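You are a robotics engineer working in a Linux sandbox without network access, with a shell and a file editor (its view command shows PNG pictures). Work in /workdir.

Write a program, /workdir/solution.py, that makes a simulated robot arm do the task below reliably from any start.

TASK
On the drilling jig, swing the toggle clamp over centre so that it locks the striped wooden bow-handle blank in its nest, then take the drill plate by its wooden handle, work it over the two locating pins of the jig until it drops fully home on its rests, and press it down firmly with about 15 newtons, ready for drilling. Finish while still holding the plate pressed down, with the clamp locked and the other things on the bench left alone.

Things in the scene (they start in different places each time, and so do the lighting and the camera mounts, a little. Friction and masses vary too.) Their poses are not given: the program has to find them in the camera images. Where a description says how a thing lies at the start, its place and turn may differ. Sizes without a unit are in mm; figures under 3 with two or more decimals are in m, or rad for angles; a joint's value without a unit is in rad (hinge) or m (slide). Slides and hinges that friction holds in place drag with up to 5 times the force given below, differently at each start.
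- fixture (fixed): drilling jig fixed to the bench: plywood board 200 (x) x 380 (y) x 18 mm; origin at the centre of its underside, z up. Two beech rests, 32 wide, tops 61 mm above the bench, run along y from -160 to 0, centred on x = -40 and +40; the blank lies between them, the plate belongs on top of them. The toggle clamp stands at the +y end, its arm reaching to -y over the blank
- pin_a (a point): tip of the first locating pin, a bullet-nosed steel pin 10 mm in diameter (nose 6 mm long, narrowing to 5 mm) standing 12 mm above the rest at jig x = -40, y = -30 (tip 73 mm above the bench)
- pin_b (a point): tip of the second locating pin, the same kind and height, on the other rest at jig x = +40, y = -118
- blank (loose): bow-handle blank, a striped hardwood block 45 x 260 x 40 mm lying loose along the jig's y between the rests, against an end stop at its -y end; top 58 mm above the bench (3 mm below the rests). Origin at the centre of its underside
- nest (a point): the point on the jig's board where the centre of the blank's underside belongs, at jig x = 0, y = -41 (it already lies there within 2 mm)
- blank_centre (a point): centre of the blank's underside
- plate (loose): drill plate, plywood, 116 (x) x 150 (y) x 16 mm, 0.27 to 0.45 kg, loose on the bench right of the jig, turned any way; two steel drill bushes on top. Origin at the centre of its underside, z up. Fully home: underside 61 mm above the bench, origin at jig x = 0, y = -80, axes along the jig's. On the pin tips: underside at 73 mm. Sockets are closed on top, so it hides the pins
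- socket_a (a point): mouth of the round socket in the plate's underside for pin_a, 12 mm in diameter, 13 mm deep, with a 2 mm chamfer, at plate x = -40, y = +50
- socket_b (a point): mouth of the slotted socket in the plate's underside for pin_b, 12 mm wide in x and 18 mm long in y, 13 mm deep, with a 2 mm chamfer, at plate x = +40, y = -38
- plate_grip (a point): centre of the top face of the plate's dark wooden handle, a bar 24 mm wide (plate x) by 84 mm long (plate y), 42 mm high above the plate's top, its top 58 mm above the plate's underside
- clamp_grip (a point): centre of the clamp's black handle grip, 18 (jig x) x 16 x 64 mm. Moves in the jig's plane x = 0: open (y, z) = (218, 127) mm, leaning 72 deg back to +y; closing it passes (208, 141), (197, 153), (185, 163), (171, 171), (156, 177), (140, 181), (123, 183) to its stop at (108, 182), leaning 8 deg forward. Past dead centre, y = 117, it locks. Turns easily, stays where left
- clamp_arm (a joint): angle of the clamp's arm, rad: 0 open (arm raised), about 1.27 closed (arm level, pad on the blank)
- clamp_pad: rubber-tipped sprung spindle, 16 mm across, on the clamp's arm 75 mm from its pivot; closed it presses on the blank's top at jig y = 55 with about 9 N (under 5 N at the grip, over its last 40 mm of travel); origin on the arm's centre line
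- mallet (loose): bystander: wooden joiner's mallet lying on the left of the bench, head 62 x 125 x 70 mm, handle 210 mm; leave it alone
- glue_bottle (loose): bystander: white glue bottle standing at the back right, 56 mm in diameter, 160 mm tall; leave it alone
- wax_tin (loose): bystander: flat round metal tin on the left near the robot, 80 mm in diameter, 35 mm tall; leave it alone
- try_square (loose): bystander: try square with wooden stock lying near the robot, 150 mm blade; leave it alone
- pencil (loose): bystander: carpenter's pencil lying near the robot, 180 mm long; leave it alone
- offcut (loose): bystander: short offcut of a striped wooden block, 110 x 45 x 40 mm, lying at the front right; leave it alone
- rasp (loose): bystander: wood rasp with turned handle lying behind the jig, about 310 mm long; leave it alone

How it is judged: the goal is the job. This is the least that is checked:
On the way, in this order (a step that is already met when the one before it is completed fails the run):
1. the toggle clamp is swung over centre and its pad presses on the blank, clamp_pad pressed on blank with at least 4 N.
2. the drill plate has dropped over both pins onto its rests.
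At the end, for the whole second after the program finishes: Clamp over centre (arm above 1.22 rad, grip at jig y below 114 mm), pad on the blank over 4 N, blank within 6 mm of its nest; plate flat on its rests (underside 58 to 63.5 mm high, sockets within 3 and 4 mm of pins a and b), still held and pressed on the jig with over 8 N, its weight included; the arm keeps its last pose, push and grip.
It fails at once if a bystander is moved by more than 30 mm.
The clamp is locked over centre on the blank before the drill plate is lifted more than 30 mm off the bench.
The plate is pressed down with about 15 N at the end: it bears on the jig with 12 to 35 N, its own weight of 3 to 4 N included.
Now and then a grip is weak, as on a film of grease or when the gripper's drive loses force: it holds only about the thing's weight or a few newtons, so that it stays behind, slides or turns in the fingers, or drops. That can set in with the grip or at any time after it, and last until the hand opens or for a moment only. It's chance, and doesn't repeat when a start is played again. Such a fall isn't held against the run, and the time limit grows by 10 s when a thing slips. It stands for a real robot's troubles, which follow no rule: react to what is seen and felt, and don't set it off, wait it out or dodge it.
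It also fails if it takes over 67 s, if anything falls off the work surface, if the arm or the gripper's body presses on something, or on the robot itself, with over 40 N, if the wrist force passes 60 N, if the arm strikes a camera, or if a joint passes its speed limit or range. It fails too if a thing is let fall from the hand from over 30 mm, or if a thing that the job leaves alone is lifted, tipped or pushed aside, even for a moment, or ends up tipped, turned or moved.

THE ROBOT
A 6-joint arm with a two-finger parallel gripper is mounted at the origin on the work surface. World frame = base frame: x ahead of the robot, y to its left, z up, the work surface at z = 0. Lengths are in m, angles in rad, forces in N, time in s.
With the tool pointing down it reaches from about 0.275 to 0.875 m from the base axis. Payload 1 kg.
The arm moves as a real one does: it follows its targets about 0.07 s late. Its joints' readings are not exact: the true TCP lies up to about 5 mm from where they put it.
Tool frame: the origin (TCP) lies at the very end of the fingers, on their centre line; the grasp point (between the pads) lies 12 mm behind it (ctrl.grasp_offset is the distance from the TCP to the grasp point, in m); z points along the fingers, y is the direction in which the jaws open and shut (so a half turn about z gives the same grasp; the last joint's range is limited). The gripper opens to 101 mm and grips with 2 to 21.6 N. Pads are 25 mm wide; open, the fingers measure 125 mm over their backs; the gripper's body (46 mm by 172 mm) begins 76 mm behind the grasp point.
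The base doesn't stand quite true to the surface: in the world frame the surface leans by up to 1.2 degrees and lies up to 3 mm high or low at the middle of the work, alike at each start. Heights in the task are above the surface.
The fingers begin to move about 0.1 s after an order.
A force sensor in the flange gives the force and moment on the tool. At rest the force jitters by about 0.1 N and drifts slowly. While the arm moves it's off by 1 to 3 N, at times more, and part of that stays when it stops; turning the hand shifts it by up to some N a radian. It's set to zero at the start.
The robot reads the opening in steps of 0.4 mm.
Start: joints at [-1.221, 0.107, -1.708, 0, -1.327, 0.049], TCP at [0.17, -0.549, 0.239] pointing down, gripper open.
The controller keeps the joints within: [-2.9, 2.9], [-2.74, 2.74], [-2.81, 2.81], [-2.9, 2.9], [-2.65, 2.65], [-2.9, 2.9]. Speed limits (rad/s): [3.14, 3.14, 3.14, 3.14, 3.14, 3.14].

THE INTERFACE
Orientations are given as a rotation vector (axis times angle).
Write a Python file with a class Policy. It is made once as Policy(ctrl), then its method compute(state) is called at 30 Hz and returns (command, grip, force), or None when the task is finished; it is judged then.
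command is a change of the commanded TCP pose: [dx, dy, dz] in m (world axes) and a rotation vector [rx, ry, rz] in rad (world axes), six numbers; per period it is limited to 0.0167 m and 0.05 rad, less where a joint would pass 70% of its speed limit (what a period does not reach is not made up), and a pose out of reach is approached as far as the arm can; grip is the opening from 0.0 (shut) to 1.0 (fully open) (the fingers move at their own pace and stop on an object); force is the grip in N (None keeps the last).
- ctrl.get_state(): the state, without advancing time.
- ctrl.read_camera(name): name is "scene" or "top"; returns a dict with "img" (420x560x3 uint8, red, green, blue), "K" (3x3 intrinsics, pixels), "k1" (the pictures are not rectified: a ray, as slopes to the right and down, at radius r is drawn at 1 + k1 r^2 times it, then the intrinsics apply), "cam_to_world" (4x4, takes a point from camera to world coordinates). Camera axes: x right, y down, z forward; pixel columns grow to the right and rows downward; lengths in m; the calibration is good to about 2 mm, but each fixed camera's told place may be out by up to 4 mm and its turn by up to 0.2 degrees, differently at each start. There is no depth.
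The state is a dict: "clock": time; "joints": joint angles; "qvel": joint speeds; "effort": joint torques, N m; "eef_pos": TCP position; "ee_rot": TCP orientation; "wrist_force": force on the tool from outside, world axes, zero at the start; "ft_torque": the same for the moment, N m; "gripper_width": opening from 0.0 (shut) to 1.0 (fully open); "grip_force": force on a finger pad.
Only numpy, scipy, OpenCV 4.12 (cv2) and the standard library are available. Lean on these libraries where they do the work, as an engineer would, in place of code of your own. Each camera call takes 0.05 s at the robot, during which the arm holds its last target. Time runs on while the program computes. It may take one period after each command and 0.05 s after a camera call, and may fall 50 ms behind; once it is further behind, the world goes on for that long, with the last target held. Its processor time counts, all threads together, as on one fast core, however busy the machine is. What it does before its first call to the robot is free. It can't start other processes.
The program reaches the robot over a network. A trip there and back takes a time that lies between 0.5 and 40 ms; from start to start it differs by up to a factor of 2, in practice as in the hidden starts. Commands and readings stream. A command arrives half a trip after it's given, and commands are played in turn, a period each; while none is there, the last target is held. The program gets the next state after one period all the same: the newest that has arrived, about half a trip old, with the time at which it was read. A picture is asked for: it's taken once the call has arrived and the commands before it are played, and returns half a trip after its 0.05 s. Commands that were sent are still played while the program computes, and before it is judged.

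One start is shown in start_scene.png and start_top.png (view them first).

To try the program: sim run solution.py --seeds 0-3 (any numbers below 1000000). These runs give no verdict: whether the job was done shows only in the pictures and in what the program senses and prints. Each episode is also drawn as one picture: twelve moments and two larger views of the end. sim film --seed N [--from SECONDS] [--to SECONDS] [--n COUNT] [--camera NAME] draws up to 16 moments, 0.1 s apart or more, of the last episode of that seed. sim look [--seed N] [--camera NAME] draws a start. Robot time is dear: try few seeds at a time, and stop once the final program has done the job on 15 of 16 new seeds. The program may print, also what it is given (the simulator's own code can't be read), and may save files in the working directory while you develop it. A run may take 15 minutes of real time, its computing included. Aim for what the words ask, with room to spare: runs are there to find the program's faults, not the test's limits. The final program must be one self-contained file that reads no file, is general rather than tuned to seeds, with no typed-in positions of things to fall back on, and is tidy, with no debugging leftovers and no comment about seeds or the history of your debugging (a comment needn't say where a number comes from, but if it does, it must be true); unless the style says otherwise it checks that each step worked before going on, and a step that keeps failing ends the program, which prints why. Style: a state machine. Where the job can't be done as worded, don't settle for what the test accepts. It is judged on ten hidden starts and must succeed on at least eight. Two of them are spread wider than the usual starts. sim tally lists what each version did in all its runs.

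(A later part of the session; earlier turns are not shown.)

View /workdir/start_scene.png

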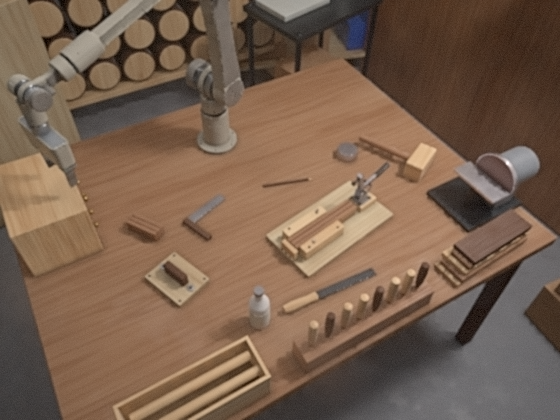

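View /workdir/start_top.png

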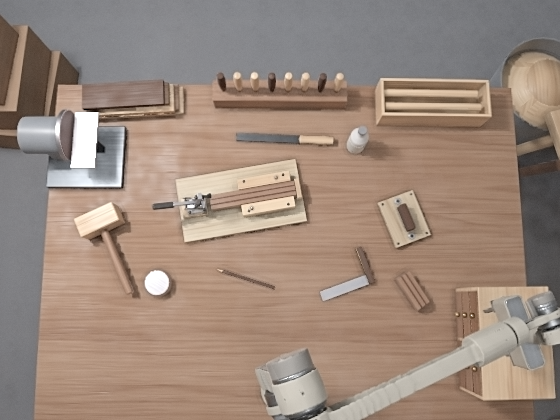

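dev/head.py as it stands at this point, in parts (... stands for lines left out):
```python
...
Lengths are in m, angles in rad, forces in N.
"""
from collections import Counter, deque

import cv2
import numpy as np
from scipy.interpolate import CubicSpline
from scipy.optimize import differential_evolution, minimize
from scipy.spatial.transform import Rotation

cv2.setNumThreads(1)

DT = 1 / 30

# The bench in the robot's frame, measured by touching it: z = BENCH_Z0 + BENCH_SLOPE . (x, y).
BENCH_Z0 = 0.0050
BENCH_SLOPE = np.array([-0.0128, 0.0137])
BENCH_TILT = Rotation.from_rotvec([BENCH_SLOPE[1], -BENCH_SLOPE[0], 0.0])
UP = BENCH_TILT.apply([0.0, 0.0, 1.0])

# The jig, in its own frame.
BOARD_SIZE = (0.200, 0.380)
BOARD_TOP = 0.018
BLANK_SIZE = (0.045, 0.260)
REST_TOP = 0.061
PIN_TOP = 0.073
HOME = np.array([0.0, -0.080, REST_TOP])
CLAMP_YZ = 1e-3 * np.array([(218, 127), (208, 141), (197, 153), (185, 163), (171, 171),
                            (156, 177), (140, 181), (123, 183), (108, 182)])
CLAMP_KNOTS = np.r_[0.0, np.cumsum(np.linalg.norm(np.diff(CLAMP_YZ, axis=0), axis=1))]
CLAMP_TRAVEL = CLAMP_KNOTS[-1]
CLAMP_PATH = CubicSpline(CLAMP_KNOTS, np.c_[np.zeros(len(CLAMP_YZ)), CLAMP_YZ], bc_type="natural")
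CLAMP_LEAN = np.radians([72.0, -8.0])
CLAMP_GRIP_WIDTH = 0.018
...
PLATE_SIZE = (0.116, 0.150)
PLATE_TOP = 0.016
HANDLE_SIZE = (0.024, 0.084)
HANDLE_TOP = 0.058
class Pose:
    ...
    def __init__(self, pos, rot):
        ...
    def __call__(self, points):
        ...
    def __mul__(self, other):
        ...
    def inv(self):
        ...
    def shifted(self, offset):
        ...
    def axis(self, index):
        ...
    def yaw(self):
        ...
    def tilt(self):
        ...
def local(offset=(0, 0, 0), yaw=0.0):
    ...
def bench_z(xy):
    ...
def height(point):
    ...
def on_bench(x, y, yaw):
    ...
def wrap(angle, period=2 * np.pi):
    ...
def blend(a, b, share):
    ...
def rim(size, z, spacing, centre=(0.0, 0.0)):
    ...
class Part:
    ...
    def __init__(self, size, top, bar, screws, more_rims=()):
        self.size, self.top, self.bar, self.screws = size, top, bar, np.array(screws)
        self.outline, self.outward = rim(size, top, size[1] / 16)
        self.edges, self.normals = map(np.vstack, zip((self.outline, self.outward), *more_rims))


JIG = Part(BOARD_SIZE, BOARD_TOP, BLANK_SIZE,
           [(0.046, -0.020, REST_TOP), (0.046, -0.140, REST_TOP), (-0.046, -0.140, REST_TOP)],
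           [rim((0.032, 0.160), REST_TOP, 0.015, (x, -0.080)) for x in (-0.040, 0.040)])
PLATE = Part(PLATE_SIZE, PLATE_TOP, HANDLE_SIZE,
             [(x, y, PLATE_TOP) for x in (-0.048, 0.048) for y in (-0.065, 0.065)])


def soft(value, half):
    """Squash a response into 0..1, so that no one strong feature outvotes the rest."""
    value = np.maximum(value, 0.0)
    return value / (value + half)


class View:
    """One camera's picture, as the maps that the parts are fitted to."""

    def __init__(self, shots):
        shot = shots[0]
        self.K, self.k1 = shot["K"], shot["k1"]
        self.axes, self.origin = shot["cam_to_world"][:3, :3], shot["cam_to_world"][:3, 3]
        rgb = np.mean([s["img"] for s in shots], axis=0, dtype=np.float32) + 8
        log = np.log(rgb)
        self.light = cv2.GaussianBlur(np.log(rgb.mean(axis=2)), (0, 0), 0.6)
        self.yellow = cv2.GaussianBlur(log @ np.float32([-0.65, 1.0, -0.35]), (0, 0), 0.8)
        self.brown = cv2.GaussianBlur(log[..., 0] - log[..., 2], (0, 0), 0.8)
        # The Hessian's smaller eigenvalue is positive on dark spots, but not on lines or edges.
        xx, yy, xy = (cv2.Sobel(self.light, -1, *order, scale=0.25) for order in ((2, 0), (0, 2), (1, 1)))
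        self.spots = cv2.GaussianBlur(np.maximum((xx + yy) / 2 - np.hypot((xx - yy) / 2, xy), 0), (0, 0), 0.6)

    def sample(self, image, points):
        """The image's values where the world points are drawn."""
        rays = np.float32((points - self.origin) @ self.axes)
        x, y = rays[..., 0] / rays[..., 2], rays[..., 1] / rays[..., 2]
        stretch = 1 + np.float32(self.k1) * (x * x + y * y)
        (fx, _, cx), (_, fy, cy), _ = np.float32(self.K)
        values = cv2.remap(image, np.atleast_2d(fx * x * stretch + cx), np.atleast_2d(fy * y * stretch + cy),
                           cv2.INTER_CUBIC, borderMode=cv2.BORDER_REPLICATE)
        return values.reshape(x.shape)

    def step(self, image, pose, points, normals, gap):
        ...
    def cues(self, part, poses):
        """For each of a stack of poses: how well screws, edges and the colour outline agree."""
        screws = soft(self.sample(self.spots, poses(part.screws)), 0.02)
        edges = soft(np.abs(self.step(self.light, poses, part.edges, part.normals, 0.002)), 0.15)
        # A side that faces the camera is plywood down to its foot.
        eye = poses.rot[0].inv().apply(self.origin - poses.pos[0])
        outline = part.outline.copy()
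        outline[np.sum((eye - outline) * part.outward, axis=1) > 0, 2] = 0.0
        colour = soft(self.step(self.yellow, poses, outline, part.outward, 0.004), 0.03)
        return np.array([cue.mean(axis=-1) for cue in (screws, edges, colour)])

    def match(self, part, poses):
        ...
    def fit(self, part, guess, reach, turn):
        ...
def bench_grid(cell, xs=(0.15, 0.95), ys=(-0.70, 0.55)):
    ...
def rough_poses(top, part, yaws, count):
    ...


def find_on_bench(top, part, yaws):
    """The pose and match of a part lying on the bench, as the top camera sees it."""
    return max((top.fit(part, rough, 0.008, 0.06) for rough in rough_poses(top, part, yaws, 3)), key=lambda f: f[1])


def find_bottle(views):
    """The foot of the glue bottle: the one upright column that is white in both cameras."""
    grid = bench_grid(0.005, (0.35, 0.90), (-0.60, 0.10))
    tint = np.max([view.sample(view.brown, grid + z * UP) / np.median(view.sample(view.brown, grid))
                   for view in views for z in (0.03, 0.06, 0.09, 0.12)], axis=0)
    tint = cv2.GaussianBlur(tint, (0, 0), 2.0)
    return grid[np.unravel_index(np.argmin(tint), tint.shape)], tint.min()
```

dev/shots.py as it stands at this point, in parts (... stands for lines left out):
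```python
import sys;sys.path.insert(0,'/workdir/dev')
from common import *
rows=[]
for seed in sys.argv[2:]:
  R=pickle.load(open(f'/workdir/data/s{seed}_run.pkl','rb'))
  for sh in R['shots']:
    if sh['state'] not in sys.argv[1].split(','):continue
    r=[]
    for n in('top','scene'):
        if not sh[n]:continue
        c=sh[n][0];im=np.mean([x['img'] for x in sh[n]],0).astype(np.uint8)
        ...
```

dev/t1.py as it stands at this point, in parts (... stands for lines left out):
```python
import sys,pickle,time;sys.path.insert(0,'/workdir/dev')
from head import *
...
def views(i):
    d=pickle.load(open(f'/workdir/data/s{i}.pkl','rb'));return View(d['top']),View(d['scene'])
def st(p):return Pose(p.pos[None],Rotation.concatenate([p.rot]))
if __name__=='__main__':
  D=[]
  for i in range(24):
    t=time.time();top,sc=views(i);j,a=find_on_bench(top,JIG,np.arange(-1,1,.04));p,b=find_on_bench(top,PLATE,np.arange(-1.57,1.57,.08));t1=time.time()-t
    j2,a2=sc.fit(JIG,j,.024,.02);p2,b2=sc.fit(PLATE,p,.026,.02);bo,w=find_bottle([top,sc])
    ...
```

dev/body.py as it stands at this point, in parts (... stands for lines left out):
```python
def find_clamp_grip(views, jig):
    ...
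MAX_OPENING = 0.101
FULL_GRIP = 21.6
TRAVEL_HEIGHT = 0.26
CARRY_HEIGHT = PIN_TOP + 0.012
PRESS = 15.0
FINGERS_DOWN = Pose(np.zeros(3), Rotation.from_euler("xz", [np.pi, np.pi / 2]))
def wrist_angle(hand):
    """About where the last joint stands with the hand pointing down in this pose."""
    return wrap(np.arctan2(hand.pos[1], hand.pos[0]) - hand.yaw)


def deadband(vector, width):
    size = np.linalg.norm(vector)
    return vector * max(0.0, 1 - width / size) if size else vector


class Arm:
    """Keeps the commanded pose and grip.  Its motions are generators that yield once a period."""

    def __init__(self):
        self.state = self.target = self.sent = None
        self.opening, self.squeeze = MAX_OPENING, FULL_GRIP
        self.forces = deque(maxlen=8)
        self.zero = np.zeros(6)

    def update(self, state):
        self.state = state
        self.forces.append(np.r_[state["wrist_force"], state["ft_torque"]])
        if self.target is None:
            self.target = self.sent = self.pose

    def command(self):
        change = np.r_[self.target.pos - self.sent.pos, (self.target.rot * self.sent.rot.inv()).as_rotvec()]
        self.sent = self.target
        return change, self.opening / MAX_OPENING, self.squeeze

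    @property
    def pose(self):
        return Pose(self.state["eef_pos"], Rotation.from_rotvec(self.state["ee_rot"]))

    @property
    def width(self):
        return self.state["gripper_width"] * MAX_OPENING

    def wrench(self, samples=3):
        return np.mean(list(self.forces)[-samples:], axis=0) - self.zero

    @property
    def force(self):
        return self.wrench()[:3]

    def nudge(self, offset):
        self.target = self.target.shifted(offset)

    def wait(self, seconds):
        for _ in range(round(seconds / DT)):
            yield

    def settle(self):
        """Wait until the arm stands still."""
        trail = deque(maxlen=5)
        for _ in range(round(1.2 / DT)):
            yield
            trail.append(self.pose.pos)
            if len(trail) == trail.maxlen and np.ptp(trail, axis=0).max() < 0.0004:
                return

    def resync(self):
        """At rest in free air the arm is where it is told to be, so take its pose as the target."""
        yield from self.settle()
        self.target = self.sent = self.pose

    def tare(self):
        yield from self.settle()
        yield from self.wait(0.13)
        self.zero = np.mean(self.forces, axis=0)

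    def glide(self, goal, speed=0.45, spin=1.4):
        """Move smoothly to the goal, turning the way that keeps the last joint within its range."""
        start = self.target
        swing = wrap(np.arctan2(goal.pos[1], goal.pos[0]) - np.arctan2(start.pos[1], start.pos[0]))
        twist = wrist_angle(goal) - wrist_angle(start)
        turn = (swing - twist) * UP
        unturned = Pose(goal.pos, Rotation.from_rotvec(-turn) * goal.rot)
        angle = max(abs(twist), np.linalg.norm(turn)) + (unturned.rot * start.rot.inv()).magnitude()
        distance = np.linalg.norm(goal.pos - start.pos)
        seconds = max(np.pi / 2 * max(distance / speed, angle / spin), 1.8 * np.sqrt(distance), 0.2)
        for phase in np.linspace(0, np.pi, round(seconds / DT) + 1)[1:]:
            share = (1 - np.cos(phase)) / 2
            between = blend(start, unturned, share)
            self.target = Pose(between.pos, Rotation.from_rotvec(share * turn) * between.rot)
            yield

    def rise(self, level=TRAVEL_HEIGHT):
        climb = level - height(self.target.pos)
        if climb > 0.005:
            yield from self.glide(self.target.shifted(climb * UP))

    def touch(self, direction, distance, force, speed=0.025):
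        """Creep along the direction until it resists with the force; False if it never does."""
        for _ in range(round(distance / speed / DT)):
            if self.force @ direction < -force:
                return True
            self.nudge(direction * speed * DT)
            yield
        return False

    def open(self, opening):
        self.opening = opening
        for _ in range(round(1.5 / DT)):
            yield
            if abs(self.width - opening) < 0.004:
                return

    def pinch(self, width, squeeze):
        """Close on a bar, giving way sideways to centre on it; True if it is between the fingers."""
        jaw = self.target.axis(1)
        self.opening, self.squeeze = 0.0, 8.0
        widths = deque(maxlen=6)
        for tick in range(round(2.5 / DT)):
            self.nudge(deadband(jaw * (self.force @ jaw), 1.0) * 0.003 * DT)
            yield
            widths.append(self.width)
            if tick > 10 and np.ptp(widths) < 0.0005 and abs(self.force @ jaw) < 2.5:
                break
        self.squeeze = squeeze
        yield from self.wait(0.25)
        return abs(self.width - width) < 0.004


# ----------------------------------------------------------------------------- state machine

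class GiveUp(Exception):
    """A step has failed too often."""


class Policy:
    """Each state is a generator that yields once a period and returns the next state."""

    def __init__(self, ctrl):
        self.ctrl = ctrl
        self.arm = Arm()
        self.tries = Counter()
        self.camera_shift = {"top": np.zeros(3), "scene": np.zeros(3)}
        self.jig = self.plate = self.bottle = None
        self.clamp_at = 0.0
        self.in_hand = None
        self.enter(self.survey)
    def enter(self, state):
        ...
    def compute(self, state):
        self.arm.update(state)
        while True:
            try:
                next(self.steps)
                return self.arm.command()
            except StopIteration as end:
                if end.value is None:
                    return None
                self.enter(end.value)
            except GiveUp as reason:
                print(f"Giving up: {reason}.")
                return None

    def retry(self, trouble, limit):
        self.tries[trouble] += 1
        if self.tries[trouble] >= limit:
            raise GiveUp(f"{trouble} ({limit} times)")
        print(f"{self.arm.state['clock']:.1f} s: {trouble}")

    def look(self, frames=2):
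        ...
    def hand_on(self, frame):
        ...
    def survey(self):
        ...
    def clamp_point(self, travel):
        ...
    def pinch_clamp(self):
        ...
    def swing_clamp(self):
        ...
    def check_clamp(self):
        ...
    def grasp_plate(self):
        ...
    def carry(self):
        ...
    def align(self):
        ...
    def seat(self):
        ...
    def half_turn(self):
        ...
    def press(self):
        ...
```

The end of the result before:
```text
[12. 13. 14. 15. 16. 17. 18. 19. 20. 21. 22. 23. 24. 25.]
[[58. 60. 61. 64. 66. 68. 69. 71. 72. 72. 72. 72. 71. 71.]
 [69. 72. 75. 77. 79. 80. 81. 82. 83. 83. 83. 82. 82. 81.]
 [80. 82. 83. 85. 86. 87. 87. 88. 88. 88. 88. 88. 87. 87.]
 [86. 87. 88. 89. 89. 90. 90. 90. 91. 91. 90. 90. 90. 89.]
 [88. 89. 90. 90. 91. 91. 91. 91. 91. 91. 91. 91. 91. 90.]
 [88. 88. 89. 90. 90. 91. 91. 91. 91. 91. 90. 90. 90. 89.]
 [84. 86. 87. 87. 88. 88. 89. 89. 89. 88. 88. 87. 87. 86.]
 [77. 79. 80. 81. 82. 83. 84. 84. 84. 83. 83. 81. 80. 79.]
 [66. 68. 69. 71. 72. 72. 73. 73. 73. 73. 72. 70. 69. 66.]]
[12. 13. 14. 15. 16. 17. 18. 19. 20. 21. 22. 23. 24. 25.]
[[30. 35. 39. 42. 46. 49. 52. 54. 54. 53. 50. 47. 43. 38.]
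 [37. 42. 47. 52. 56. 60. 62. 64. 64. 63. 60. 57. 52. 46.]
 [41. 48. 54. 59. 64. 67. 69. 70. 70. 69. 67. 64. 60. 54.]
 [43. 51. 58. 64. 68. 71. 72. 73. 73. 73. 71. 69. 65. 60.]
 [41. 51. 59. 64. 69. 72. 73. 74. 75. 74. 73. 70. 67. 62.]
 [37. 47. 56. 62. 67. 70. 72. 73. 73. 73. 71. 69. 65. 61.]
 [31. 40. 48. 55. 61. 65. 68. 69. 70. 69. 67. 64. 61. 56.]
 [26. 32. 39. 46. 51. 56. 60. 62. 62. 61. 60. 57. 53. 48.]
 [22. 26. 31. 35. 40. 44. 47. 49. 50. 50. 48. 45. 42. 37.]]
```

```bash
cd /workdir; python3 - <<'E'
s=open('dev/head.py').read()
s=s.replace('''             [(x, y, PLATE_TOP) for x in (-0.048, 0.048) for y in (-0.065, 0.065)])''','''             [(x, y, PLATE_TOP) for x in (-0.048, 0.048) for y in (-0.065, 0.065)]
             + [(0.0, y, 0.020) for y in (-0.058, 0.058)])  # the bushes' bores look like screws''')
s=s.replace('''    def sample(self, image, points):''','''    def rays(self, pixels):
        """Unit directions in the world of the given pixels."""
        slopes = cv2.undistortPoints(np.float64(pixels), self.K, np.array([self.k1, 0, 0, 0]))[:, 0]
        rays = np.c_[slopes, np.ones(len(slopes))] @ self.axes.T
        return rays / np.linalg.norm(rays, axis=1, keepdims=True)

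    def sample(self, image, points):''')
s=s.replace('''def find_bottle(views):''','''def refine_plate(views, guess, pivot, depth, turn):
    """Fit the plate freely to both cameras, given that the top one sees its point `pivot` as guessed.

    The pivot may lie nearer or further by `depth`, and the plate be turned about it by `turn`.
    """
    anchor = guess(pivot)
    sight = (anchor - views[0].origin) / np.linalg.norm(anchor - views[0].origin)

    def placed(q):
        rot = guess.rot * Rotation.from_rotvec(q[..., 3:])
        return Pose(anchor + q[..., :3] @ np.array([[1, 0, 0], [0, 1, 0], sight]) - rot.apply(pivot), rot)

    def misfit(q):
        return -np.mean([view.match(PLATE, placed(q.T)) for view in views], axis=0)

    span = np.r_[0.003, 0.003, depth, turn]
    best = differential_evolution(misfit, np.c_[-span, span], x0=np.zeros(6), popsize=25, maxiter=40, tol=0.004,
                                  vectorized=True, updating="deferred", polish=False, seed=0)
    return placed(best.x), -best.fun


def find_held_plate(views, guess):
    """The plate in the hand, where it may have slid or swung about the jaws' axis."""
    top = views[0]
    guess, _ = top.fit(PLATE, guess, 0.024, 0.0)
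    seen = soft(top.sample(top.spots, guess(PLATE.screws)), 0.05) ** 2 + 1e-6
    return refine_plate(views, guess, seen @ PLATE.screws / seen.sum(), 0.030, (0.35, 0.015, 0.025))


def find_fallen_plate(views, near):
    """The plate lying anyhow within a hand's span of a place, from triples of its screws."""
    top = views[0]
    peaks = (top.spots == cv2.dilate(top.spots, np.ones((3, 3)))) & (top.spots > 0.04)
    pixels = np.argwhere(peaks)[:, ::-1]
    rays = top.rays(pixels)
    points = top.origin + rays * (0.06 - top.origin[2]) / rays[:, 2:]
    strength = top.spots[peaks] * (np.linalg.norm((points - near)[:, :2], axis=1) < 0.24)
    keep = np.argsort(-strength)[:70]
    rays, points = rays[keep], points[keep]
    gaps = np.linalg.norm(points[:, None] - points, axis=-1)
    across, along = ((gaps > 0.72 * side) & (gaps < 1.07 * side) for side in (0.096, 0.130))
    diagonal = (gaps > 0.115) & (gaps < 0.175)
    slopes = rays @ top.axes
    slopes = slopes[:, :2] / slopes[:, 2:]
    turns, places = [], []
    for triple in np.argwhere(across[:, :, None] & along[:, None, :] & diagonal):
        for corners in ([0, 2, 1], [1, 3, 0]):
            _, rvecs, tvecs = cv2.solveP3P(PLATE.screws[corners], slopes[triple], np.eye(3), None, cv2.SOLVEPNP_AP3P)
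            turns += rvecs
            places += tvecs
    if not turns:
        return None, 0.0
    poses = Pose(top.origin, Rotation.from_matrix(top.axes)) * Pose(np.hstack(places).T,
                                                                    Rotation.from_rotvec(np.hstack(turns).T))
    scores = np.where(poses.rot.apply([0, 0, 1]) @ UP > 0.6, top.match(PLATE, poses), 0.0)
    return max((refine_plate(views, Pose(poses.pos[i], poses.rot[i]), PLATE.screws.mean(axis=0), 0.08, (0.35, 0.35, 0.08))
                for i in np.argsort(-scores)[:3]), key=lambda f: f[1])


def find_bottle(views):''')
open('dev/head.py','w').write(s)
E
cat > dev/t4.py <<'E'
from t1 import *
mk=lambda m:Pose(m[0],Rotation.from_rotvec(m[1]))
def shots(seed,states):
    R=pickle.load(open(f'/workdir/data/s{seed}_run.pkl','rb'))
    for sh in R['shots']:
        if sh['state'] not in states:continue
        V=[View(sh[n]) for n in('top','scene')]
        for v,n in zip(V,('top','scene')):v.origin=v.origin+sh['shift'][n]
        yield sh,V
if __name__=='__main__':
 rng=np.random.default_rng(0)
 for seed in sys.argv[1:]:
  for sh,V in shots(seed,('carry','align','seat')):
    hand=mk((sh['st']['eef_pos'],sh['st']['ee_rot']));g=hand*mk(sh['in_hand']);J=mk(sh['jig']).inv()
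    for k in range(3):
        gg=g if k==0 else g*Pose([0,0,.03],Rotation.identity())*Pose([0,0,rng.uniform(0,.02)],Rotation.from_rotvec([rng.uniform(-.25,.25),0,0]))*local((0,0,-.03))
        t=time.time();p,m=find_held_plate(V,gg);d=g.inv()*p
        print(seed,sh['state'],k,f'{time.time()-t:.2f}s m {m:.2f}',(J*p).pos*1e3,'dev',d.pos*1e3,np.degrees(d.rot.as_rotvec()),[(v.cues(PLATE,st(p)).T*100).round() for v in V])
E
cat > dev/t5.py <<'E'
from t1 import *
for i in range(0,24,2):
    V=top,sc=views(i);j,a=find_on_bench(top,JIG,np.arange(-1,1,.04));p,b=find_on_bench(top,PLATE,np.arange(-1.57,1.57,.08));j2,a2=sc.fit(JIG,j,.024,.02)
    sc.origin=sc.origin+j.pos-j2.pos
    t=time.time();q,m=find_fallen_plate(V,(p.pos+j.pos)/2);d=p.inv()*q
    print(i,f'{b:.2f} {time.time()-t:.2f} {m:.2f}',d.pos*1e3,round(np.degrees(q.tilt),1),round(np.degrees(wrap(d.yaw,np.pi)),1))
E
cd dev; python3 t4.py 0 3; python3 t5.py
```

```text
0 carry 0 0.16s m 0.45 [  70.9 -337.2   81.9] dev [-5.2 -0.3 -2.3] [-0.7  0.8  0.5] [array([[52., 45., 27.]], dtype=float32), array([[64., 41., 35.]], dtype=float32)]
0 carry 1 0.16s m 0.45 [  70.8 -337.    81.7] dev [-5.3 -0.1 -2.6] [-0.5  0.7  0.3] [array([[52., 45., 27.]], dtype=float32), array([[64., 41., 35.]], dtype=float32)]
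0 carry 2 0.16s m 0.45 [  71.1 -337.1   81.4] dev [-5.  -0.2 -2.9] [-0.8  0.8  0.4] [array([[52., 45., 27.]], dtype=float32), array([[64., 41., 35.]], dtype=float32)]
0 align 0 0.18s m 0.37 [ -5.4 -80.6  84.6] dev [-5.6 -0.6 -0.3] [ 1.9  0.8 -0.4] [array([[63., 35., 12.]], dtype=float32), array([[44., 37., 29.]], dtype=float32)]
0 align 1 0.21s m 0.37 [ -5.8 -80.6  84. ] dev [-6.  -0.6 -1. ] [ 1.6  0.9 -0.8] [array([[63., 35., 12.]], dtype=float32), array([[44., 36., 28.]], dtype=float32)]
0 align 2 0.13s m 0.37 [ -5.2 -80.6  84.8] dev [-5.4 -0.6 -0.1] [ 1.8  0.8 -0.6] [array([[63., 35., 12.]], dtype=float32), array([[44., 36., 29.]], dtype=float32)]
0 seat 0 0.19s m 0.40 [  2.4 -78.   73.6] dev [-4.9  0.4  0.9] [ 3.8  0.8 -1.3] [array([[66., 40., 14.]], dtype=float32), array([[47., 39., 32.]], dtype=float32)]
0 seat 1 0.15s m 0.41 [  2.4 -78.   74.4] dev [-5.   0.4  1.7] [ 3.9  1.  -1.6] [array([[67., 39., 14.]], dtype=float32), array([[47., 40., 32.]], dtype=float32)]
0 seat 2 0.15s m 0.40 [  2.5 -78.1  74.4] dev [-4.8  0.3  1.6] [ 3.3  0.4 -1.5] [array([[66., 39., 14.]], dtype=float32), array([[47., 39., 32.]], dtype=float32)]
0 align 0 0.24s m 0.37 [  0.9 -68.3  83.5] dev [  5.6 -10.5  -3.3] [ 1.7 -0.8  2.2] [array([[45., 41., 18.]], dtype=float32), array([[46., 37., 30.]], dtype=float32)]
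0 align 1 0.19s m 0.37 [  5.7 -67.   88.8] dev [  0.8 -11.8   2. ] [-2.4 -1.  -1.4] [array([[49., 37., 16.]], dtype=float32), array([[44., 39., 31.]], dtype=float32)]
0 align 2 0.16s m 0.37 [  6.  -67.2  89. ] dev [  0.5 -11.6   2.2] [-2.4 -1.  -1.4] [array([[49., 37., 16.]], dtype=float32), array([[44., 40., 31.]], dtype=float32)]
0 seat 0 0.18s m 0.39 [  1.4 -79.4  63.6] dev [ -0.2 -11.8   2.8] [-4.  -0.7 -2. ] [array([[58., 37., 11.]], dtype=float32), array([[49., 42., 32.]], dtype=float32)]
0 seat 1 0.18s m 0.39 [  1.  -79.   63.1] dev [  0.2 -12.2   2.3] [-4.9 -0.7 -2.3] [array([[58., 38., 11.]], dtype=float32), array([[49., 42., 32.]], dtype=float32)]
0 seat 2 0.17s m 0.39 [  0.9 -79.2  63.3] dev [  0.3 -12.    2.5] [-4.6 -0.8 -2.2] [array([[58., 38., 11.]], dtype=float32), array([[49., 42., 32.]], dtype=float32)]
3 carry 0 0.09s m 0.49 [   3.9 -432.2   85.5] dev [-1.5 -0.5  1.4] [0.3 0.3 0.3] [array([[90., 45., 30.]], dtype=float32), array([[56., 37., 38.]], dtype=float32)]
3 carry 1 0.11s m 0.49 [   4.2 -431.9   85.5] dev [-1.4 -0.1  1.4] [ 0.8 -0.2 -0.3] [array([[89., 45., 30.]], dtype=float32), array([[57., 36., 38.]], dtype=float32)]
3 carry 2 0.10s m 0.49 [   4.2 -431.9   85.5] dev [-1.4  0.   1.4] [0.9 0.3 0. ] [array([[89., 45., 30.]], dtype=float32), array([[57., 36., 38.]], dtype=float32)]
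3 align 0 0.14s m 0.36 [ -1.5 -80.9  83.5] dev [-1.9 -1.2 -1.6] [ 0.1 -0.6 -0.7] [array([[60., 32., 13.]], dtype=float32), array([[54., 33., 24.]], dtype=float32)]
3 align 1 0.12s m 0.36 [ -1.3 -81.1  83.7] dev [-1.7 -1.4 -1.4] [ 0.  -0.7 -1. ] [array([[59., 33., 13.]], dtype=float32), array([[54., 33., 24.]], dtype=float32)]
3 align 2 0.13s m 0.36 [ -1.4 -81.2  83.5] dev [-1.8 -1.5 -1.6] [ 0.  -0.6 -0.9] [array([[59., 33., 13.]], dtype=float32), array([[54., 33., 24.]], dtype=float32)]
3 seat 0 0.14s m 0.37 [  0.9 -79.2  63.6] dev [-0.7 -0.9  2.8] [ 2.2  0.4 -1.5] [array([[64., 32., 14.]], dtype=float32), array([[49., 33., 26.]], dtype=float32)]
3 seat 1 0.12s m 0.37 [  0.7 -79.5  63.3] dev [-0.9 -1.1  2.5] [ 2.3  0.2 -1.4] [array([[64., 33., 14.]], dtype=float32), array([[49., 33., 26.]], dtype=float32)]
3 seat 2 0.14s m 0.37 [  0.7 -79.4  62.9] dev [-0.9 -1.   2.2] [ 2.3  0.1 -1.6] [array([[64., 33., 14.]], dtype=float32), array([[49., 33., 26.]], dtype=float32)]
0 0.72 0.98 0.65 [-0.  -0.6 -2.6] 1.2 -0.1
2 0.76 1.09 0.69 [ 0.4  0.6 -1. ] 0.6 -0.2
4 0.70 0.68 0.61 [ 0.6 -0.8 -2.5] 0.4 0.2
6 0.68 0.71 0.26 [-278.6  293.6    6.1] 3.0 48.5
8 0.70 0.65 0.64 [0.7 0.1 2.3] 0.1 0.1
10 0.75 0.88 0.67 [ 0.1  0.1 -0.6] 0.9 0.2
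12 0.72 0.85 0.67 [-0.1 -0.   0. ] 1.1 0.0
14 0.74 0.79 0.26 [427.6  91.4  41.5] 50.6 -40.4
16 0.71 0.66 0.68 [-0.2  0.5 -0.3] 1.5 -0.2
18 0.65 0.83 0.57 [-0.3 -0.2  1.9] 0.4 0.2
20 0.70 0.61 0.28 [439.8  45.2 -54.5] 13.4 -61.5
22 0.74 0.44 0.68 [-0.5  0.2 -0.3] 2.3 0.1
```

```bash
cd /workdir; python3 - <<'E'
s=open('dev/head.py').read()
s=s.replace('''    strength = top.spots[peaks] * (np.linalg.norm((points - near)[:, :2], axis=1) < 0.24)
    keep = np.argsort(-strength)[:70]
''','''    keep = np.argsort(-top.spots[peaks])
    keep = keep[np.linalg.norm((points[keep] - near)[:, :2], axis=1) < 0.24][:70]
''')
s=s.replace("self.spots = cv2.GaussianBlur(","self.spots = cv2.GaussianBlur(")
s=s.replace("screws = soft(self.sample(self.spots, poses(part.screws)), 0.02)","screws = soft(self.sample(self.spots, poses(part.screws)), self.spot_scale)")
s=s.replace("def __init__(self, shots):\n        shot = shots[0]","def __init__(self, shots, spot_scale):\n        shot = shots[0]\n        self.spot_scale = spot_scale")
s=s.replace("DT = 1 / 30\n","DT = 1 / 30\nSPOT_SCALE = {\"top\": 0.08, \"scene\": 0.03}  # about half of a screw head's response in each camera\n")
s=s.replace("from scipy.optimize import differential_evolution, minimize","from scipy.optimize import differential_evolution")
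open('dev/head.py','w').write(s)
s=open('dev/t1.py').read().replace("View(d['top']),View(d['scene'])","[View(d[n],SPOT_SCALE[n]) for n in SPOT_SCALE]");open('dev/t1.py','w').write(s)
s=open('dev/t4.py').read().replace("View(sh[n])","View(sh[n],SPOT_SCALE[n])");open('dev/t4.py','w').write(s)
E
cat > dev/body.py <<'E'


def find_clamp_grip(scene, jig):
    """How far along its path the clamp's black grip is."""
    travel = np.arange(-0.005, CLAMP_TRAVEL + 0.010, 0.001)
    lean = np.interp(travel, (0.0, CLAMP_TRAVEL), CLAMP_LEAN)
    along, across = (np.c_[0 * lean, np.sin(a), np.cos(a)][:, None] for a in (lean, lean + np.pi / 2))
    bar = CLAMP_PATH(travel)[:, None] + np.linspace(-0.022, 0.022, 9)[:, None] * along
    wood = scene.light + scene.brown
    middle, back, front = (scene.sample(wood, jig(bar + d * across)).mean(axis=1) for d in (0.0, 0.018, -0.018))
    return np.clip(travel[np.argmax((back + front) / 2 - middle)], 0.0, CLAMP_TRAVEL)


# ------------------------------------------------------------------------------------- robot

MAX_OPENING = 0.101
FULL_GRIP = 21.6
TRAVEL_HEIGHT = 0.26
CARRY_HEIGHT = PIN_TOP + 0.012
BOTTLE_BERTH = 0.15  # from its axis to the centre of a turning plate
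PRESS = 15.0
PLATE_WEIGHT = 3.5
FINGERS_DOWN = Pose(np.zeros(3), Rotation.from_euler("xz", [np.pi, np.pi / 2]))
HALF_TURN = local(yaw=np.pi)


def azimuth(point):
    return np.arctan2(point[1], point[0])


def wrist_angle(hand):
    """About where the last joint stands with the hand pointing down in this pose."""
    return wrap(azimuth(hand.pos) - hand.yaw)


def deadband(vector, width):
    size = np.linalg.norm(vector)
    return vector * max(0.0, 1 - width / size) if size else vector


def flat(vector):
    return vector - (vector @ UP) * UP


class Arm:
    """Keeps the commanded pose and grip.  Its motions are generators that yield once a period."""

    def __init__(self):
        self.state = self.target = self.sent = None
        self.opening, self.squeeze = MAX_OPENING, FULL_GRIP
        self.wrenches = deque(maxlen=8)
        self.zero = np.zeros(6)

    def update(self, state):
        self.state = state
        self.wrenches.append(np.r_[state["wrist_force"], state["ft_torque"]])
        if self.target is None:
            self.target = self.sent = self.pose

    def command(self):
        change = np.r_[self.target.pos - self.sent.pos, (self.target.rot * self.sent.rot.inv()).as_rotvec()]
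        self.sent = self.target
        return change, self.opening / MAX_OPENING, self.squeeze

    @property
    def pose(self):
        return Pose(self.state["eef_pos"], Rotation.from_rotvec(self.state["ee_rot"]))

    @property
    def width(self):
        return self.state["gripper_width"] * MAX_OPENING

    @property
    def wrench(self):
        return np.mean(list(self.wrenches)[-3:], axis=0) - self.zero

    @property
    def force(self):
        return self.wrench[:3]

    def holds(self, width):
        return abs(self.width - width) < 0.005

    def drive(self, velocity, spin=0.0):
        """Move the target for one period, spinning about the vertical."""
        self.target = Pose(self.target.pos + velocity * DT, Rotation.from_rotvec(spin * DT * UP) * self.target.rot)

    def wait(self, seconds):
        for _ in range(round(seconds / DT)):
            yield

    def settle(self, tolerance=0.001):
        """Wait until the arm stands still."""
        trail = deque(maxlen=6)
        for _ in range(round(1.0 / DT)):
            yield
            trail.append(self.pose.pos)
            if len(trail) == trail.maxlen and np.ptp(trail, axis=0).max() < tolerance:
                return

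    def resync(self):
        """At rest in free air the arm is where it is told to be, so take its pose as the target."""
        yield from self.settle(0.0005)
        self.target = self.sent = self.pose

    def tare(self):
        yield from self.settle()
        self.zero = np.mean(list(self.wrenches)[-6:], axis=0)

    def glide(self, goal, speed=0.45, spin=1.4):
        """Move smoothly to the goal, turning the way that keeps the last joint within its range."""
        start = self.target
        twist = wrist_angle(goal) - wrist_angle(start)
        turn = (wrap(azimuth(goal.pos) - azimuth(start.pos)) - twist) * UP
        unturned = Pose(goal.pos, Rotation.from_rotvec(-turn) * goal.rot)
        angle = max(abs(twist), np.linalg.norm(turn) + (unturned.rot * start.rot.inv()).magnitude())
        distance = np.linalg.norm(goal.pos - start.pos)
        seconds = max(np.pi / 2 * max(distance / speed, angle / spin), 2.2 * np.sqrt(distance), 0.3)
        for phase in np.linspace(0, np.pi, round(seconds / DT) + 1)[1:]:
            share = (1 - np.cos(phase)) / 2
            between = blend(start, unturned, share)
            self.target = Pose(between.pos, Rotation.from_rotvec(share * turn) * between.rot)
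            yield

    def rise(self):
        yield from self.glide(self.target.shifted(max(0.0, TRAVEL_HEIGHT - height(self.target.pos)) * UP))

    def touch(self, direction, distance, force, speed):
        """Creep along the direction until it resists with the force; False if it never does."""
        for _ in range(round(distance / speed / DT)):
            if self.force @ direction < -force:
                return True
            self.drive(direction * speed)
            yield
        return False

    def open(self, opening):
        self.opening = opening
        for _ in range(round(1.5 / DT)):
            yield
            if abs(self.width - opening) < 0.004:
                return

    def pinch(self, width):
        """Close on a bar, giving way sideways to centre on it; True if it is between the fingers."""
        jaw = self.target.axis(1)
        self.opening, self.squeeze = 0.0, 8.0
        widths = deque(maxlen=6)
        for tick in range(round(2.0 / DT)):
            self.drive(0.003 * deadband(jaw * (self.force @ jaw), 1.0))
            yield
            widths.append(self.width)
            if tick > 10 and np.ptp(widths) < 0.0005 and abs(self.force @ jaw) < 2.5:
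                break
        self.squeeze = FULL_GRIP
        yield from self.wait(0.25)
        return self.holds(width)


# ----------------------------------------------------------------------------- state machine

class GiveUp(Exception):
    """A step has failed too often."""


class Policy:
    """Each state is a generator that yields once a period and returns the next state.

    survey > pinch_clamp > swing_clamp > check_clamp > grasp_plate > lift > carry > align > seat > press
    A clamp that is not locked is pinched again.  A plate that does not drop goes through half_turn
    to align, and one that slips goes through set_down and find_plate to grasp_plate.
    """

    def __init__(self, ctrl):
        self.ctrl = ctrl
        self.arm = Arm()
        self.troubles = Counter()
        self.camera_shift = {name: np.zeros(3) for name in SPOT_SCALE}
        self.jig = self.plate = self.bottle = None
        self.clamp_travel, self.stop_felt = 0.0, False
        self.in_hand = None  # the plate's pose in the hand, while it is held
        self.turned = False  # whether the plate's way round has been chosen by trying it
        self.enter(self.survey)

    def enter(self, state):
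        self.state, self.steps = state, state()

    def compute(self, state):
        self.arm.update(state)
        try:
            if self.in_hand is not None and self.arm.width < HANDLE_SIZE[0] / 2:
                self.note("the plate slipped out of the fingers", 4)
                self.let_go()
                self.enter(self.find_plate)
            while self.state is not None:
                try:
                    next(self.steps)
                    return self.arm.command()
                except StopIteration as end:
                    if end.value is None:
                        break
                    self.enter(end.value)
        except GiveUp as reason:
            print(f"Giving up: {reason}.")
        return None

    # Helpers

    def note(self, trouble, limit):
        """Count a failed step, and end the program when it has failed `limit` times."""
        self.troubles[trouble] += 1
        if self.troubles[trouble] >= limit:
            raise GiveUp(f"{trouble}, {limit} times")
        print(f"{self.arm.state['clock']:.1f} s: {trouble}")

    def look(self, frames=2):
        """The top and scene views, each shifted so that both put the jig in the same place."""
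        views = []
        for name, shift in self.camera_shift.items():
            views.append(View([self.ctrl.read_camera(name) for _ in range(frames)], SPOT_SCALE[name]))
            views[-1].origin = views[-1].origin + shift
        return views

    def nearer(self, hands):
        """Of the hand poses, the one that needs the least turn of the last joint and suits its range."""
        now = wrist_angle(self.arm.target)
        return min(hands, key=lambda hand: (abs(wrist_angle(hand)) > 2.4, abs(wrist_angle(hand) - now)))

    def hand_at(self, frame):
        """The hand pointing down at a frame's origin, with its jaws along the frame's x."""
        return self.nearer([frame * FINGERS_DOWN, frame * HALF_TURN * FINGERS_DOWN])

    @property
    def held(self):
        return self.arm.pose * self.in_hand

    def hand_for(self, plate):
        return plate * self.in_hand.inv()

    def over_pins(self, level):
        return self.jig * local((*HOME[:2], level))

    def let_go(self):
        self.plate, self.in_hand = self.held, None

    def measure_held(self):
        """Bring the plate's pose in the hand up to date; tells whether it was seen and had slipped."""
        views = self.look()
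        guess = self.held
        stereo, match = find_held_plate(views, guess)
        change = guess.inv() * stereo
        slipped = abs(change.pos[2]) > 0.006 or abs(change.rot.as_rotvec()[0]) > 0.12
        # Unless it has clearly slipped, touch gives the plate's height and tilt better than sight.
        plate = stereo if slipped else views[0].fit(PLATE, guess.shifted(flat(stereo.pos - guess.pos)), 0.006, 0.02)[0]
        print('   held', f'{match:.2f}', 'dev', change.pos * 1e3, np.degrees(change.rot.as_rotvec()), 'jig', (self.jig.inv() * plate).pos * 1e3, np.degrees(wrap((self.jig.inv() * plate).yaw, np.pi)))
        if match < 0.22:
            return False, False
        self.in_hand = self.arm.pose.inv() * plate
        return True, slipped

    # States

    def survey(self):
        views = top, scene = self.look(3)
        jig, jig_match = find_on_bench(top, JIG, np.arange(-1.0, 1.0, 0.04))
        plate, plate_match = find_on_bench(top, PLATE, np.arange(-np.pi / 2, np.pi / 2, 0.08))
        if min(jig_match, plate_match) < 0.4:
            self.note("the jig or the plate was not found", 3)
            yield
            return self.survey
        jig_scene, _ = scene.fit(JIG, jig, 0.024, 0.02)
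        self.jig = jig.shifted(0.4 * (jig_scene.pos - jig.pos))
        self.camera_shift = {"top": self.jig.pos - jig.pos, "scene": self.jig.pos - jig_scene.pos}
        self.plate = plate.shifted(self.camera_shift["top"])
        self.bottle = find_bottle(views)
        yield from self.arm.resync()
        return self.pinch_clamp

    def pinch_clamp(self):
        arm = self.arm
        hand = self.hand_at(self.jig * local(CLAMP_PATH(self.clamp_travel) - (0, 0, self.ctrl.grasp_offset)))
        arm.opening = 0.055
        yield from arm.glide(hand.shifted((TRAVEL_HEIGHT - height(hand.pos)) * UP))
        yield from arm.resync()
        yield from arm.glide(hand, speed=0.25)
        yield from arm.tare()
        self.stop_felt = False
        return self.swing_clamp if (yield from arm.pinch(CLAMP_GRIP_WIDTH)) else self.check_clamp

    def swing_clamp(self):
        """Lead the grip along its path, giving way across it, until its stop is felt."""
        arm = self.arm
        travel, speed = self.clamp_travel, 0.0
        while travel < CLAMP_TRAVEL + 0.030 and arm.holds(CLAMP_GRIP_WIDTH):
            ahead = self.jig.rot.apply(CLAMP_PATH(min(travel, CLAMP_TRAVEL), 1))
            resistance = -arm.force @ ahead
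            self.stop_felt = travel > CLAMP_TRAVEL - 0.010 and resistance > 14.0
            if self.stop_felt or np.linalg.norm(arm.force) > 28.0:
                break
            speed = min(speed + 0.2 * DT, 0.07 if travel < CLAMP_TRAVEL - 0.015 else 0.03)
            travel += speed * DT
            arm.drive(ahead * speed + 0.002 * deadband(arm.force + resistance * ahead, 2.0))
            yield
        print('   swing', self.stop_felt, (travel - CLAMP_TRAVEL) * 1e3, self.jig.inv()(arm.pose.pos) * 1e3)
        yield from arm.glide(Pose(arm.pose.pos, arm.target.rot))
        return self.check_clamp

    def check_clamp(self):
        arm = self.arm
        yield from arm.open(0.055)
        yield from arm.rise()
        yield from arm.wait(0.15)
        self.clamp_travel = find_clamp_grip(self.look(1)[1], self.jig)
        print('   clamp', CLAMP_PATH(self.clamp_travel) * 1e3)
        if self.stop_felt and self.clamp_travel > CLAMP_TRAVEL - 0.012:
            return self.grasp_plate
        self.note("the clamp is not locked", 4)
        return self.pinch_clamp

    def grasp_plate(self):
        """Straddle the handle, find the plate's top with the fingertips, and close just above it."""
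        arm = self.arm
        hand = self.hand_at(self.plate * local((0, 0, PLATE_TOP)))
        normal = self.plate.axis(2)
        arm.opening = 0.064
        yield from arm.glide(hand.shifted((TRAVEL_HEIGHT - height(hand.pos)) * normal))
        yield from arm.glide(hand.shifted(0.060 * normal))
        yield from arm.tare()
        blocked = yield from arm.touch(-normal, 0.050, 5.0, 0.06)
        if not blocked:
            yield from arm.tare()
        if blocked or not (yield from arm.touch(-normal, 0.030, 2.0, 0.02)):
            self.note("the fingers did not reach the plate", 3)
            return self.find_plate
        level = arm.pose.pos @ normal
        print('   touch', (level - hand.pos @ normal) * 1e3)
        yield from arm.glide(arm.target.shifted((level + 0.001 - arm.target.pos @ normal) * normal))
        yield from arm.settle()
        if not (yield from arm.pinch(HANDLE_SIZE[0])):
            self.note("the fingers missed the plate's handle", 3)
            return self.find_plate
        gap = arm.pose.pos @ normal - level
        print('   gap', gap * 1e3, arm.width, arm.state['grip_force'])
        self.in_hand = local((0, 0, gap)) * hand.inv() * self.plate
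        return self.lift

    def lift(self):
        arm = self.arm
        plate = self.held
        level = max(CARRY_HEIGHT, height(plate.pos) + 0.020)
        upright = on_bench(*plate.pos[:2], plate.yaw).shifted(level * UP)
        if plate.tilt > 0.05:
            yield from arm.glide(arm.target.shifted((level - height(plate.pos) + 0.02) * UP), speed=0.15)
        yield from arm.glide(self.hand_for(upright), speed=0.15, spin=0.8)
        yield from arm.settle()
        print('   weight', arm.force, arm.state['grip_force'])
        _, slipped = self.measure_held()
        if slipped or not self.gripping():
            self.note("the plate is slipping in the fingers", 4)
            return self.set_down
        return self.carry

    def gripping(self):
        return self.arm.holds(HANDLE_SIZE[0]) and self.arm.state["grip_force"] > FULL_GRIP / 2

    def carry(self):
        """Take the plate over the pins, low down and giving the glue bottle a wide berth."""
        arm = self.arm
        away = flat(self.held.pos - self.bottle)
        if np.linalg.norm(away) < BOTTLE_BERTH:
            yield from arm.glide(arm.target.shifted(away * (1.1 * BOTTLE_BERTH / np.linalg.norm(away) - 1)))
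        hover = self.over_pins(CARRY_HEIGHT)
        if not self.turned:
            hands = [self.hand_for(hover), self.hand_for(hover * HALF_TURN)]
            if self.nearer(hands) is hands[1]:
                self.in_hand = self.in_hand * HALF_TURN
        goal = self.hand_for(hover)
        way = goal.pos - arm.target.pos
        share = (self.bottle - arm.target.pos) @ flat(way) / (way @ way + 1e-9)
        away = flat(arm.target.pos + share * way - self.bottle)
        if 0 < share < 1 and np.linalg.norm(away) < BOTTLE_BERTH:
            aside = away * (1.15 * BOTTLE_BERTH / np.linalg.norm(away) - 1)
            yield from arm.glide(arm.target.shifted(share * way + aside), speed=0.3)
        yield from arm.glide(goal, speed=0.3)
        return self.align

    def align(self):
        """Look and correct until the plate hangs just over the pins."""
        arm = self.arm
        for _ in range(3):
            yield from arm.settle()
            seen, slipped = self.measure_held()
            if not seen or abs(self.in_hand.pos[2]) > PLATE_TOP + 0.024:
                break
            # A shade towards -y, as a plate that is the wrong way round would drop further towards +y.
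            yield from arm.glide(self.hand_for(self.over_pins(CARRY_HEIGHT if slipped else PIN_TOP + 0.005)
                                               * local((0, -0.0005, 0))))
            if not slipped:
                return self.seat
        self.note("the plate is slipping in the fingers", 4)
        return self.set_down

    def bear_down(self, load, sideways=np.zeros(3)):
        """Steer for one period towards the given load on the jig, letting the pins guide the plate."""
        arm = self.arm
        force, twist = arm.force, arm.wrench[3:] @ UP
        sink = 0.018 if force @ UP < 1.5 else np.clip(0.0012 * (load - force @ UP), -0.018, 0.018)
        arm.drive(sideways - sink * UP + 0.0015 * deadband(flat(force), 1.5), 0.1 * deadband(twist, 0.05))

    def lower(self, load):
        """Lower the plate until it has come to rest under the load."""
        levels = deque(maxlen=12)
        for _ in range(round(4.0 / DT)):
            self.bear_down(load)
            yield
            levels.append(height(self.arm.pose.pos))
            if len(levels) == levels.maxlen and np.ptp(levels) < 0.0003 and self.arm.force @ UP > 0.75 * load:
                return

    def work_over_pins(self):
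        """Rub the plate over the pin tips in a widening spiral until it drops."""
        for t in np.arange(0.0, 3.0, DT):
            if height(self.held.pos) < PIN_TOP - 0.004:
                break
            self.bear_down(6.0, self.jig.rot.apply([np.cos(5 * t), np.sin(5 * t), 0.0]) * 0.010 * t)
            yield
        yield from self.lower(8.0)

    def seat(self):
        arm = self.arm
        yield from arm.tare()
        yield from self.lower(8.0)
        if self.troubles["the plate did not drop home"] >= 2:
            yield from self.work_over_pins()
        seen, slipped = self.measure_held()
        plate = self.jig.inv() * self.held
        miss = np.linalg.norm((plate.pos - HOME)[:2])
        down = plate.pos[2] < REST_TOP + 0.004
        print('   seat', plate.pos * 1e3, arm.force)
        if seen and down and miss < 0.004:
            return self.press
        self.note("the plate did not drop home", 6)
        # Lined up on the pin tips, or dropped in the wrong place: it is the wrong way round.
        wrong_way = miss > 0.008 if down else miss < 0.003 and not slipped
        yield from arm.glide(arm.target.shifted((CARRY_HEIGHT + 0.002 - plate.pos[2] + (arm.pose.pos - arm.target.pos) @ UP) * UP), speed=0.1)
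        if not self.gripping():
            self.note("the plate is slipping in the fingers", 4)
            return self.set_down
        return self.half_turn if wrong_way else self.align

    def half_turn(self):
        self.in_hand, self.turned = self.in_hand * HALF_TURN, True
        yield from self.arm.glide(self.hand_for(self.over_pins(CARRY_HEIGHT)), spin=1.4)
        return self.align

    def press(self):
        """Press until the force has stayed at its mark, with the plate still down and gripped."""
        arm = self.arm
        loads = deque(maxlen=15)
        for _ in range(round(5.0 / DT)):
            self.bear_down(PRESS + PLATE_WEIGHT)
            yield
            loads.append(arm.force @ UP - PLATE_WEIGHT)
            if len(loads) == loads.maxlen and np.abs(np.subtract(loads, PRESS)).max() < 1.0:
                if self.gripping():
                    print(f"Done: clamp locked, plate home and pressed down with {np.mean(loads):.1f} N.")
                    print('   ', height(self.held.pos), arm.force)
                    return None
                break
        self.note("the plate could not be pressed and held", 3)
        return self.set_down

    def set_down(self):
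        """Put the plate on what is under it, so that it can be gripped afresh."""
        arm = self.arm
        if arm.force @ UP < 8.0:
            yield from arm.tare()
            yield from arm.touch(-UP, height(arm.target.pos) - PLATE_TOP + 0.008, 6.0, 0.04)
        self.let_go()
        yield from arm.glide(Pose(arm.pose.pos, arm.target.rot))
        return self.find_plate

    def find_plate(self):
        """Open, move out of the cameras' way and look for the plate near where it was."""
        arm = self.arm
        yield from arm.open(0.064)
        yield from arm.glide(arm.target.shifted(-0.05 * arm.target.axis(2)))
        yield from arm.rise()
        aside = azimuth(self.plate.pos) + 0.6 * (1 if self.troubles["the plate was not found"] % 2 == 0 else -1)
        spot = on_bench(0.38 * np.cos(aside), 0.38 * np.sin(aside), aside - wrist_angle(arm.target) - np.pi / 2)
        yield from arm.glide((spot * FINGERS_DOWN).shifted(TRAVEL_HEIGHT * UP))
        yield from arm.resync()
        plate, match = find_fallen_plate(self.look(3), self.plate.pos)
        print('   fallen', match, None if plate is None else ((self.jig.inv() * plate).pos * 1e3, np.degrees(plate.tilt)))
        if match < 0.33:
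            self.note("the plate was not found", 3)
            return self.find_plate
        if abs(wrap(plate.yaw - self.plate.yaw)) > np.pi / 2:
            plate = plate * HALF_TURN
        lies_flat = height(plate.pos) < 0.006 and plate.tilt < 0.07
        self.plate = on_bench(*plate.pos[:2], plate.yaw) if lies_flat else plate
        return self.grasp_plate
E
python3 - <<'E'
s=open('/workdir/dev/head.py').read()
s=s.replace("tint.shape)], tint.min()","tint.shape)]");open('/workdir/dev/head.py','w').write(s)
s=open('/workdir/dev/t1.py').read().replace("bo,w=find_bottle([top,sc])","bo=find_bottle([top,sc]);w=0");open('/workdir/dev/t1.py','w').write(s)
E
python3 dev/t1.py | cut -c1-150; cd dev; python3 t4.py 0 3 | grep ' 0 0\.' | cut -c1-90
```

```text
0 0.57 0.68s 0.63 0.66 0.46 0.55 [-14.5   3.2   4.8 -12.3   2.    0. ] [[62. 43. 31.]] [[64. 57. 40.]] [66, 21, 29] bottle [ 740. -250.] 0.0 [274.1 -1
1 0.59 0.71s 0.63 0.66 0.42 0.62 [ 4.1 -7.  -1.3  4.8 -7.8 -1.9] [[30. 48. 46.]] [[59. 67. 54.]] [65, 28, 23] bottle [ 695. -240.] 0.0 [-17.6 132.1]
2 0.61 0.73s 0.67 0.72 0.53 0.59 [-8.4  4.5  2.6 -6.6  4.8 -1.3] [[72. 45. 43.]] [[71. 57. 49.]] [72, 27, 29] bottle [ 725. -240.] 0.0 [ 223.4 -108.3]
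3 0.63 0.77s 0.64 0.64 0.51 0.59 [-0.9  1.8  1.9 -0.5  3.   3.2] [[73. 43. 38.]] [[73. 58. 45.]] [64, 26, 22] bottle [ 755. -210.] 0.0 [106.6 286. ]
4 0.64 0.78s 0.60 0.64 0.54 0.49 [-2.5  4.1  8.  -0.8  2.5  6.1] [[74. 48. 42.]] [[62. 44. 43.]] [64, 25, 23] bottle [ 780. -225.] 0.0 [199.9 209. ]
5 0.54 0.65s 0.66 0.67 0.53 0.66 [-3.2 -1.9 12.  -0.5 -2.2  6.1] [[70. 47. 42.]] [[76. 65. 55.]] [66, 27, 23] bottle [ 735. -270.] 0.0 [-70.7 178.2]
6 0.66 0.78s 0.61 0.61 0.47 0.44 [ 1.2  2.9  0.   1.8  2.  -0.6] [[63. 45. 32.]] [[36. 55. 35.]] [61, 26, 28] bottle [ 725. -275.] 0.0 [135.8 275. ]
7 0.60 0.69s 0.61 0.65 0.48 0.59 [-1.9  5.  -8.  -4.6  4.  -5.4] [[71. 38. 38.]] [[75. 54. 49.]] [65, 27, 18] bottle [ 765. -250.] 0.0 [246.7  44.4]
8 0.47 0.57s 0.64 0.65 0.51 0.55 [ 6.7 -1.2 -4.8  5.8  0.3  4.8] [[71. 46. 37.]] [[68. 56. 40.]] [64, 32, 27] bottle [ 715. -280.] 0.0 [ 163.7 -169.9]
9 0.56 0.65s 0.62 0.67 0.56 0.65 [-8.9  3.3  2.2 -8.1  2.8 12.6] [[71. 51. 47.]] [[74. 65. 54.]] [66, 29, 26] bottle [ 700. -255.] 0.0 [  64.7 -152.5]
10 0.58 0.67s 0.63 0.69 0.30 0.56 [ 2.4  3.7 11.2  3.4  3.6  4.8] [[ 4. 46. 33.]] [[59. 60. 44.]] [69, 26, 25] bottle [ 720. -245.] 0.0 [266.2  37.3]
11 0.52 0.63s 0.63 0.65 0.51 0.54 [ 0.3 -1.6 -4.5 -0.3 -1.7  0.2] [[73. 46. 35.]] [[51. 61. 45.]] [65, 30, 27] bottle [ 710. -285.] 0.0 [ 184.  -177.4
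12 0.60 0.73s 0.64 0.67 0.53 0.59 [ 4.8 -5.  -2.6  5.  -4.5  1.3] [[73. 46. 42.]] [[72. 57. 48.]] [67, 26, 26] bottle [ 740. -195.] 0.0 [269.  -29.4]
13 0.62 0.75s 0.56 0.64 0.46 0.55 [-4.7 -1.1  3.5 -4.8 -0.9  4.5] [[68. 46. 19.]] [[69. 63. 25.]] [63, 28, 23] bottle [ 740. -235.] 0.0 [   6.2 -242.2
14 0.59 0.69s 0.62 0.68 0.51 0.59 [-0.8  1.1 -1.3  0.   1.6  3.2] [[72. 41. 45.]] [[71. 55. 53.]] [68, 28, 23] bottle [ 745. -285.] 0.0 [ 267.6 -184.4
15 0.70 0.82s 0.56 0.58 0.47 0.57 [ 1.9  0.  -3.2  1.2 -0.8 -2.6] [[72. 38. 33.]] [[73. 54. 41.]] [58, 20, 25] bottle [ 740. -280.] 0.0 [155.5 -56.1]
16 0.64 0.76s 0.63 0.63 0.56 0.63 [ 4.   8.6  1.3  4.9  9.5 -3.5] [[74. 48. 49.]] [[74. 62. 50.]] [63, 29, 18] bottle [ 745. -245.] 0.0 [311.1 200. ]
17 0.61 0.74s 0.61 0.62 0.52 0.63 [ 7.  -6.4  6.1  7.8 -6.2 -2.6] [[68. 47. 39.]] [[75. 63. 47.]] [62, 25, 20] bottle [ 710. -260.] 0.0 [161.3  59.2]
18 0.62 0.72s 0.57 0.59 0.46 0.47 [  5.3   0.2 -10.6   3.9   0.8   2.6] [[70. 48. 16.]] [[54. 58. 17.]] [58, 26, 19] bottle [ 765. -225.] 0.0 [-10.  1
19 0.53 0.63s 0.63 0.66 0.50 0.60 [-8.5 -2.4  0.6 -8.5 -2.5 -3.2] [[68. 42. 44.]] [[73. 57. 51.]] [66, 21, 22] bottle [ 770. -235.] 0.0 [ 185.7 -190.9
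20 0.48 0.58s 0.63 0.64 0.58 0.58 [ 2.3  2.2 -3.5  1.1  3.7  3.8] [[75. 52. 47.]] [[64. 61. 48.]] [63, 27, 24] bottle [ 735. -280.] 0.0 [ 271.5 -123. 
21 0.56 0.67s 0.61 0.70 0.54 0.63 [-7.5 -1.8  3.2 -6.  -2.4  0. ] [[74. 44. 50.]] [[76. 59. 56.]] [69, 29, 21] bottle [ 760. -270.] 0.0 [336.6 -20.2]
22 0.61 0.73s 0.65 0.69 0.51 0.58 [-4.1  5.5 -1.9 -3.8  5.  -3.2] [[72. 38. 50.]] [[69. 53. 54.]] [68, 23, 24] bottle [ 740. -290.] 0.0 [286.2   1.1]
23 0.55 0.68s 0.60 0.64 0.54 0.60 [-2.1  5.9  0.  -1.6  7.   0. ] [[75. 44. 45.]] [[76. 55. 48.]] [64, 26, 32] bottle [ 765. -270.] 0.0 [216.6 172.8]
[-1.2  1.   0.7 -0.8  1.   1.2] [5.5 3.9 5.3 5.1 4.  4. ] [-0.4 -0.  -0.5] [1.2 0.9 5.5]
0 carry 0 0.17s m 0.41 [  72.  -336.9   82.9] dev [-4.1  0.  -1.4] [ 0.3  0.9 -0.1] [array
0 align 0 0.12s m 0.34 [ -5.3 -80.6  84.6] dev [-5.5 -0.6 -0.4] [ 0.9  0.8 -0.3] [array([[
0 seat 0 0.14s m 0.36 [  2.4 -78.   74.3] dev [-4.9  0.4  1.6] [ 3.7  0.8 -1.4] [array([[4
0 align 0 0.14s m 0.35 [  1.8 -68.4  84.7] dev [  4.7 -10.4  -2.1] [ 1.4 -0.8  1.6] [array
0 seat 0 0.16s m 0.35 [ -1.6 -80.4  60.6] dev [  2.8 -10.8  -0.2] [-0.8 -0.8  0.6] [array(
3 carry 0 0.14s m 0.45 [   3.7 -432.3   85.3] dev [-1.6 -0.7  1.2] [0.5 0.1 0.1] [array([[
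3 align 0 0.15s m 0.33 [ -1.7 -81.   85.1] dev [-2.  -1.3 -0. ] [ 0.9 -0.  -0.8] [array([[
3 seat 0 0.17s m 0.34 [  0.7 -79.7  62.7] dev [-1.  -1.3  2. ] [ 1.7 -0.2 -1.3] [array([[4
```

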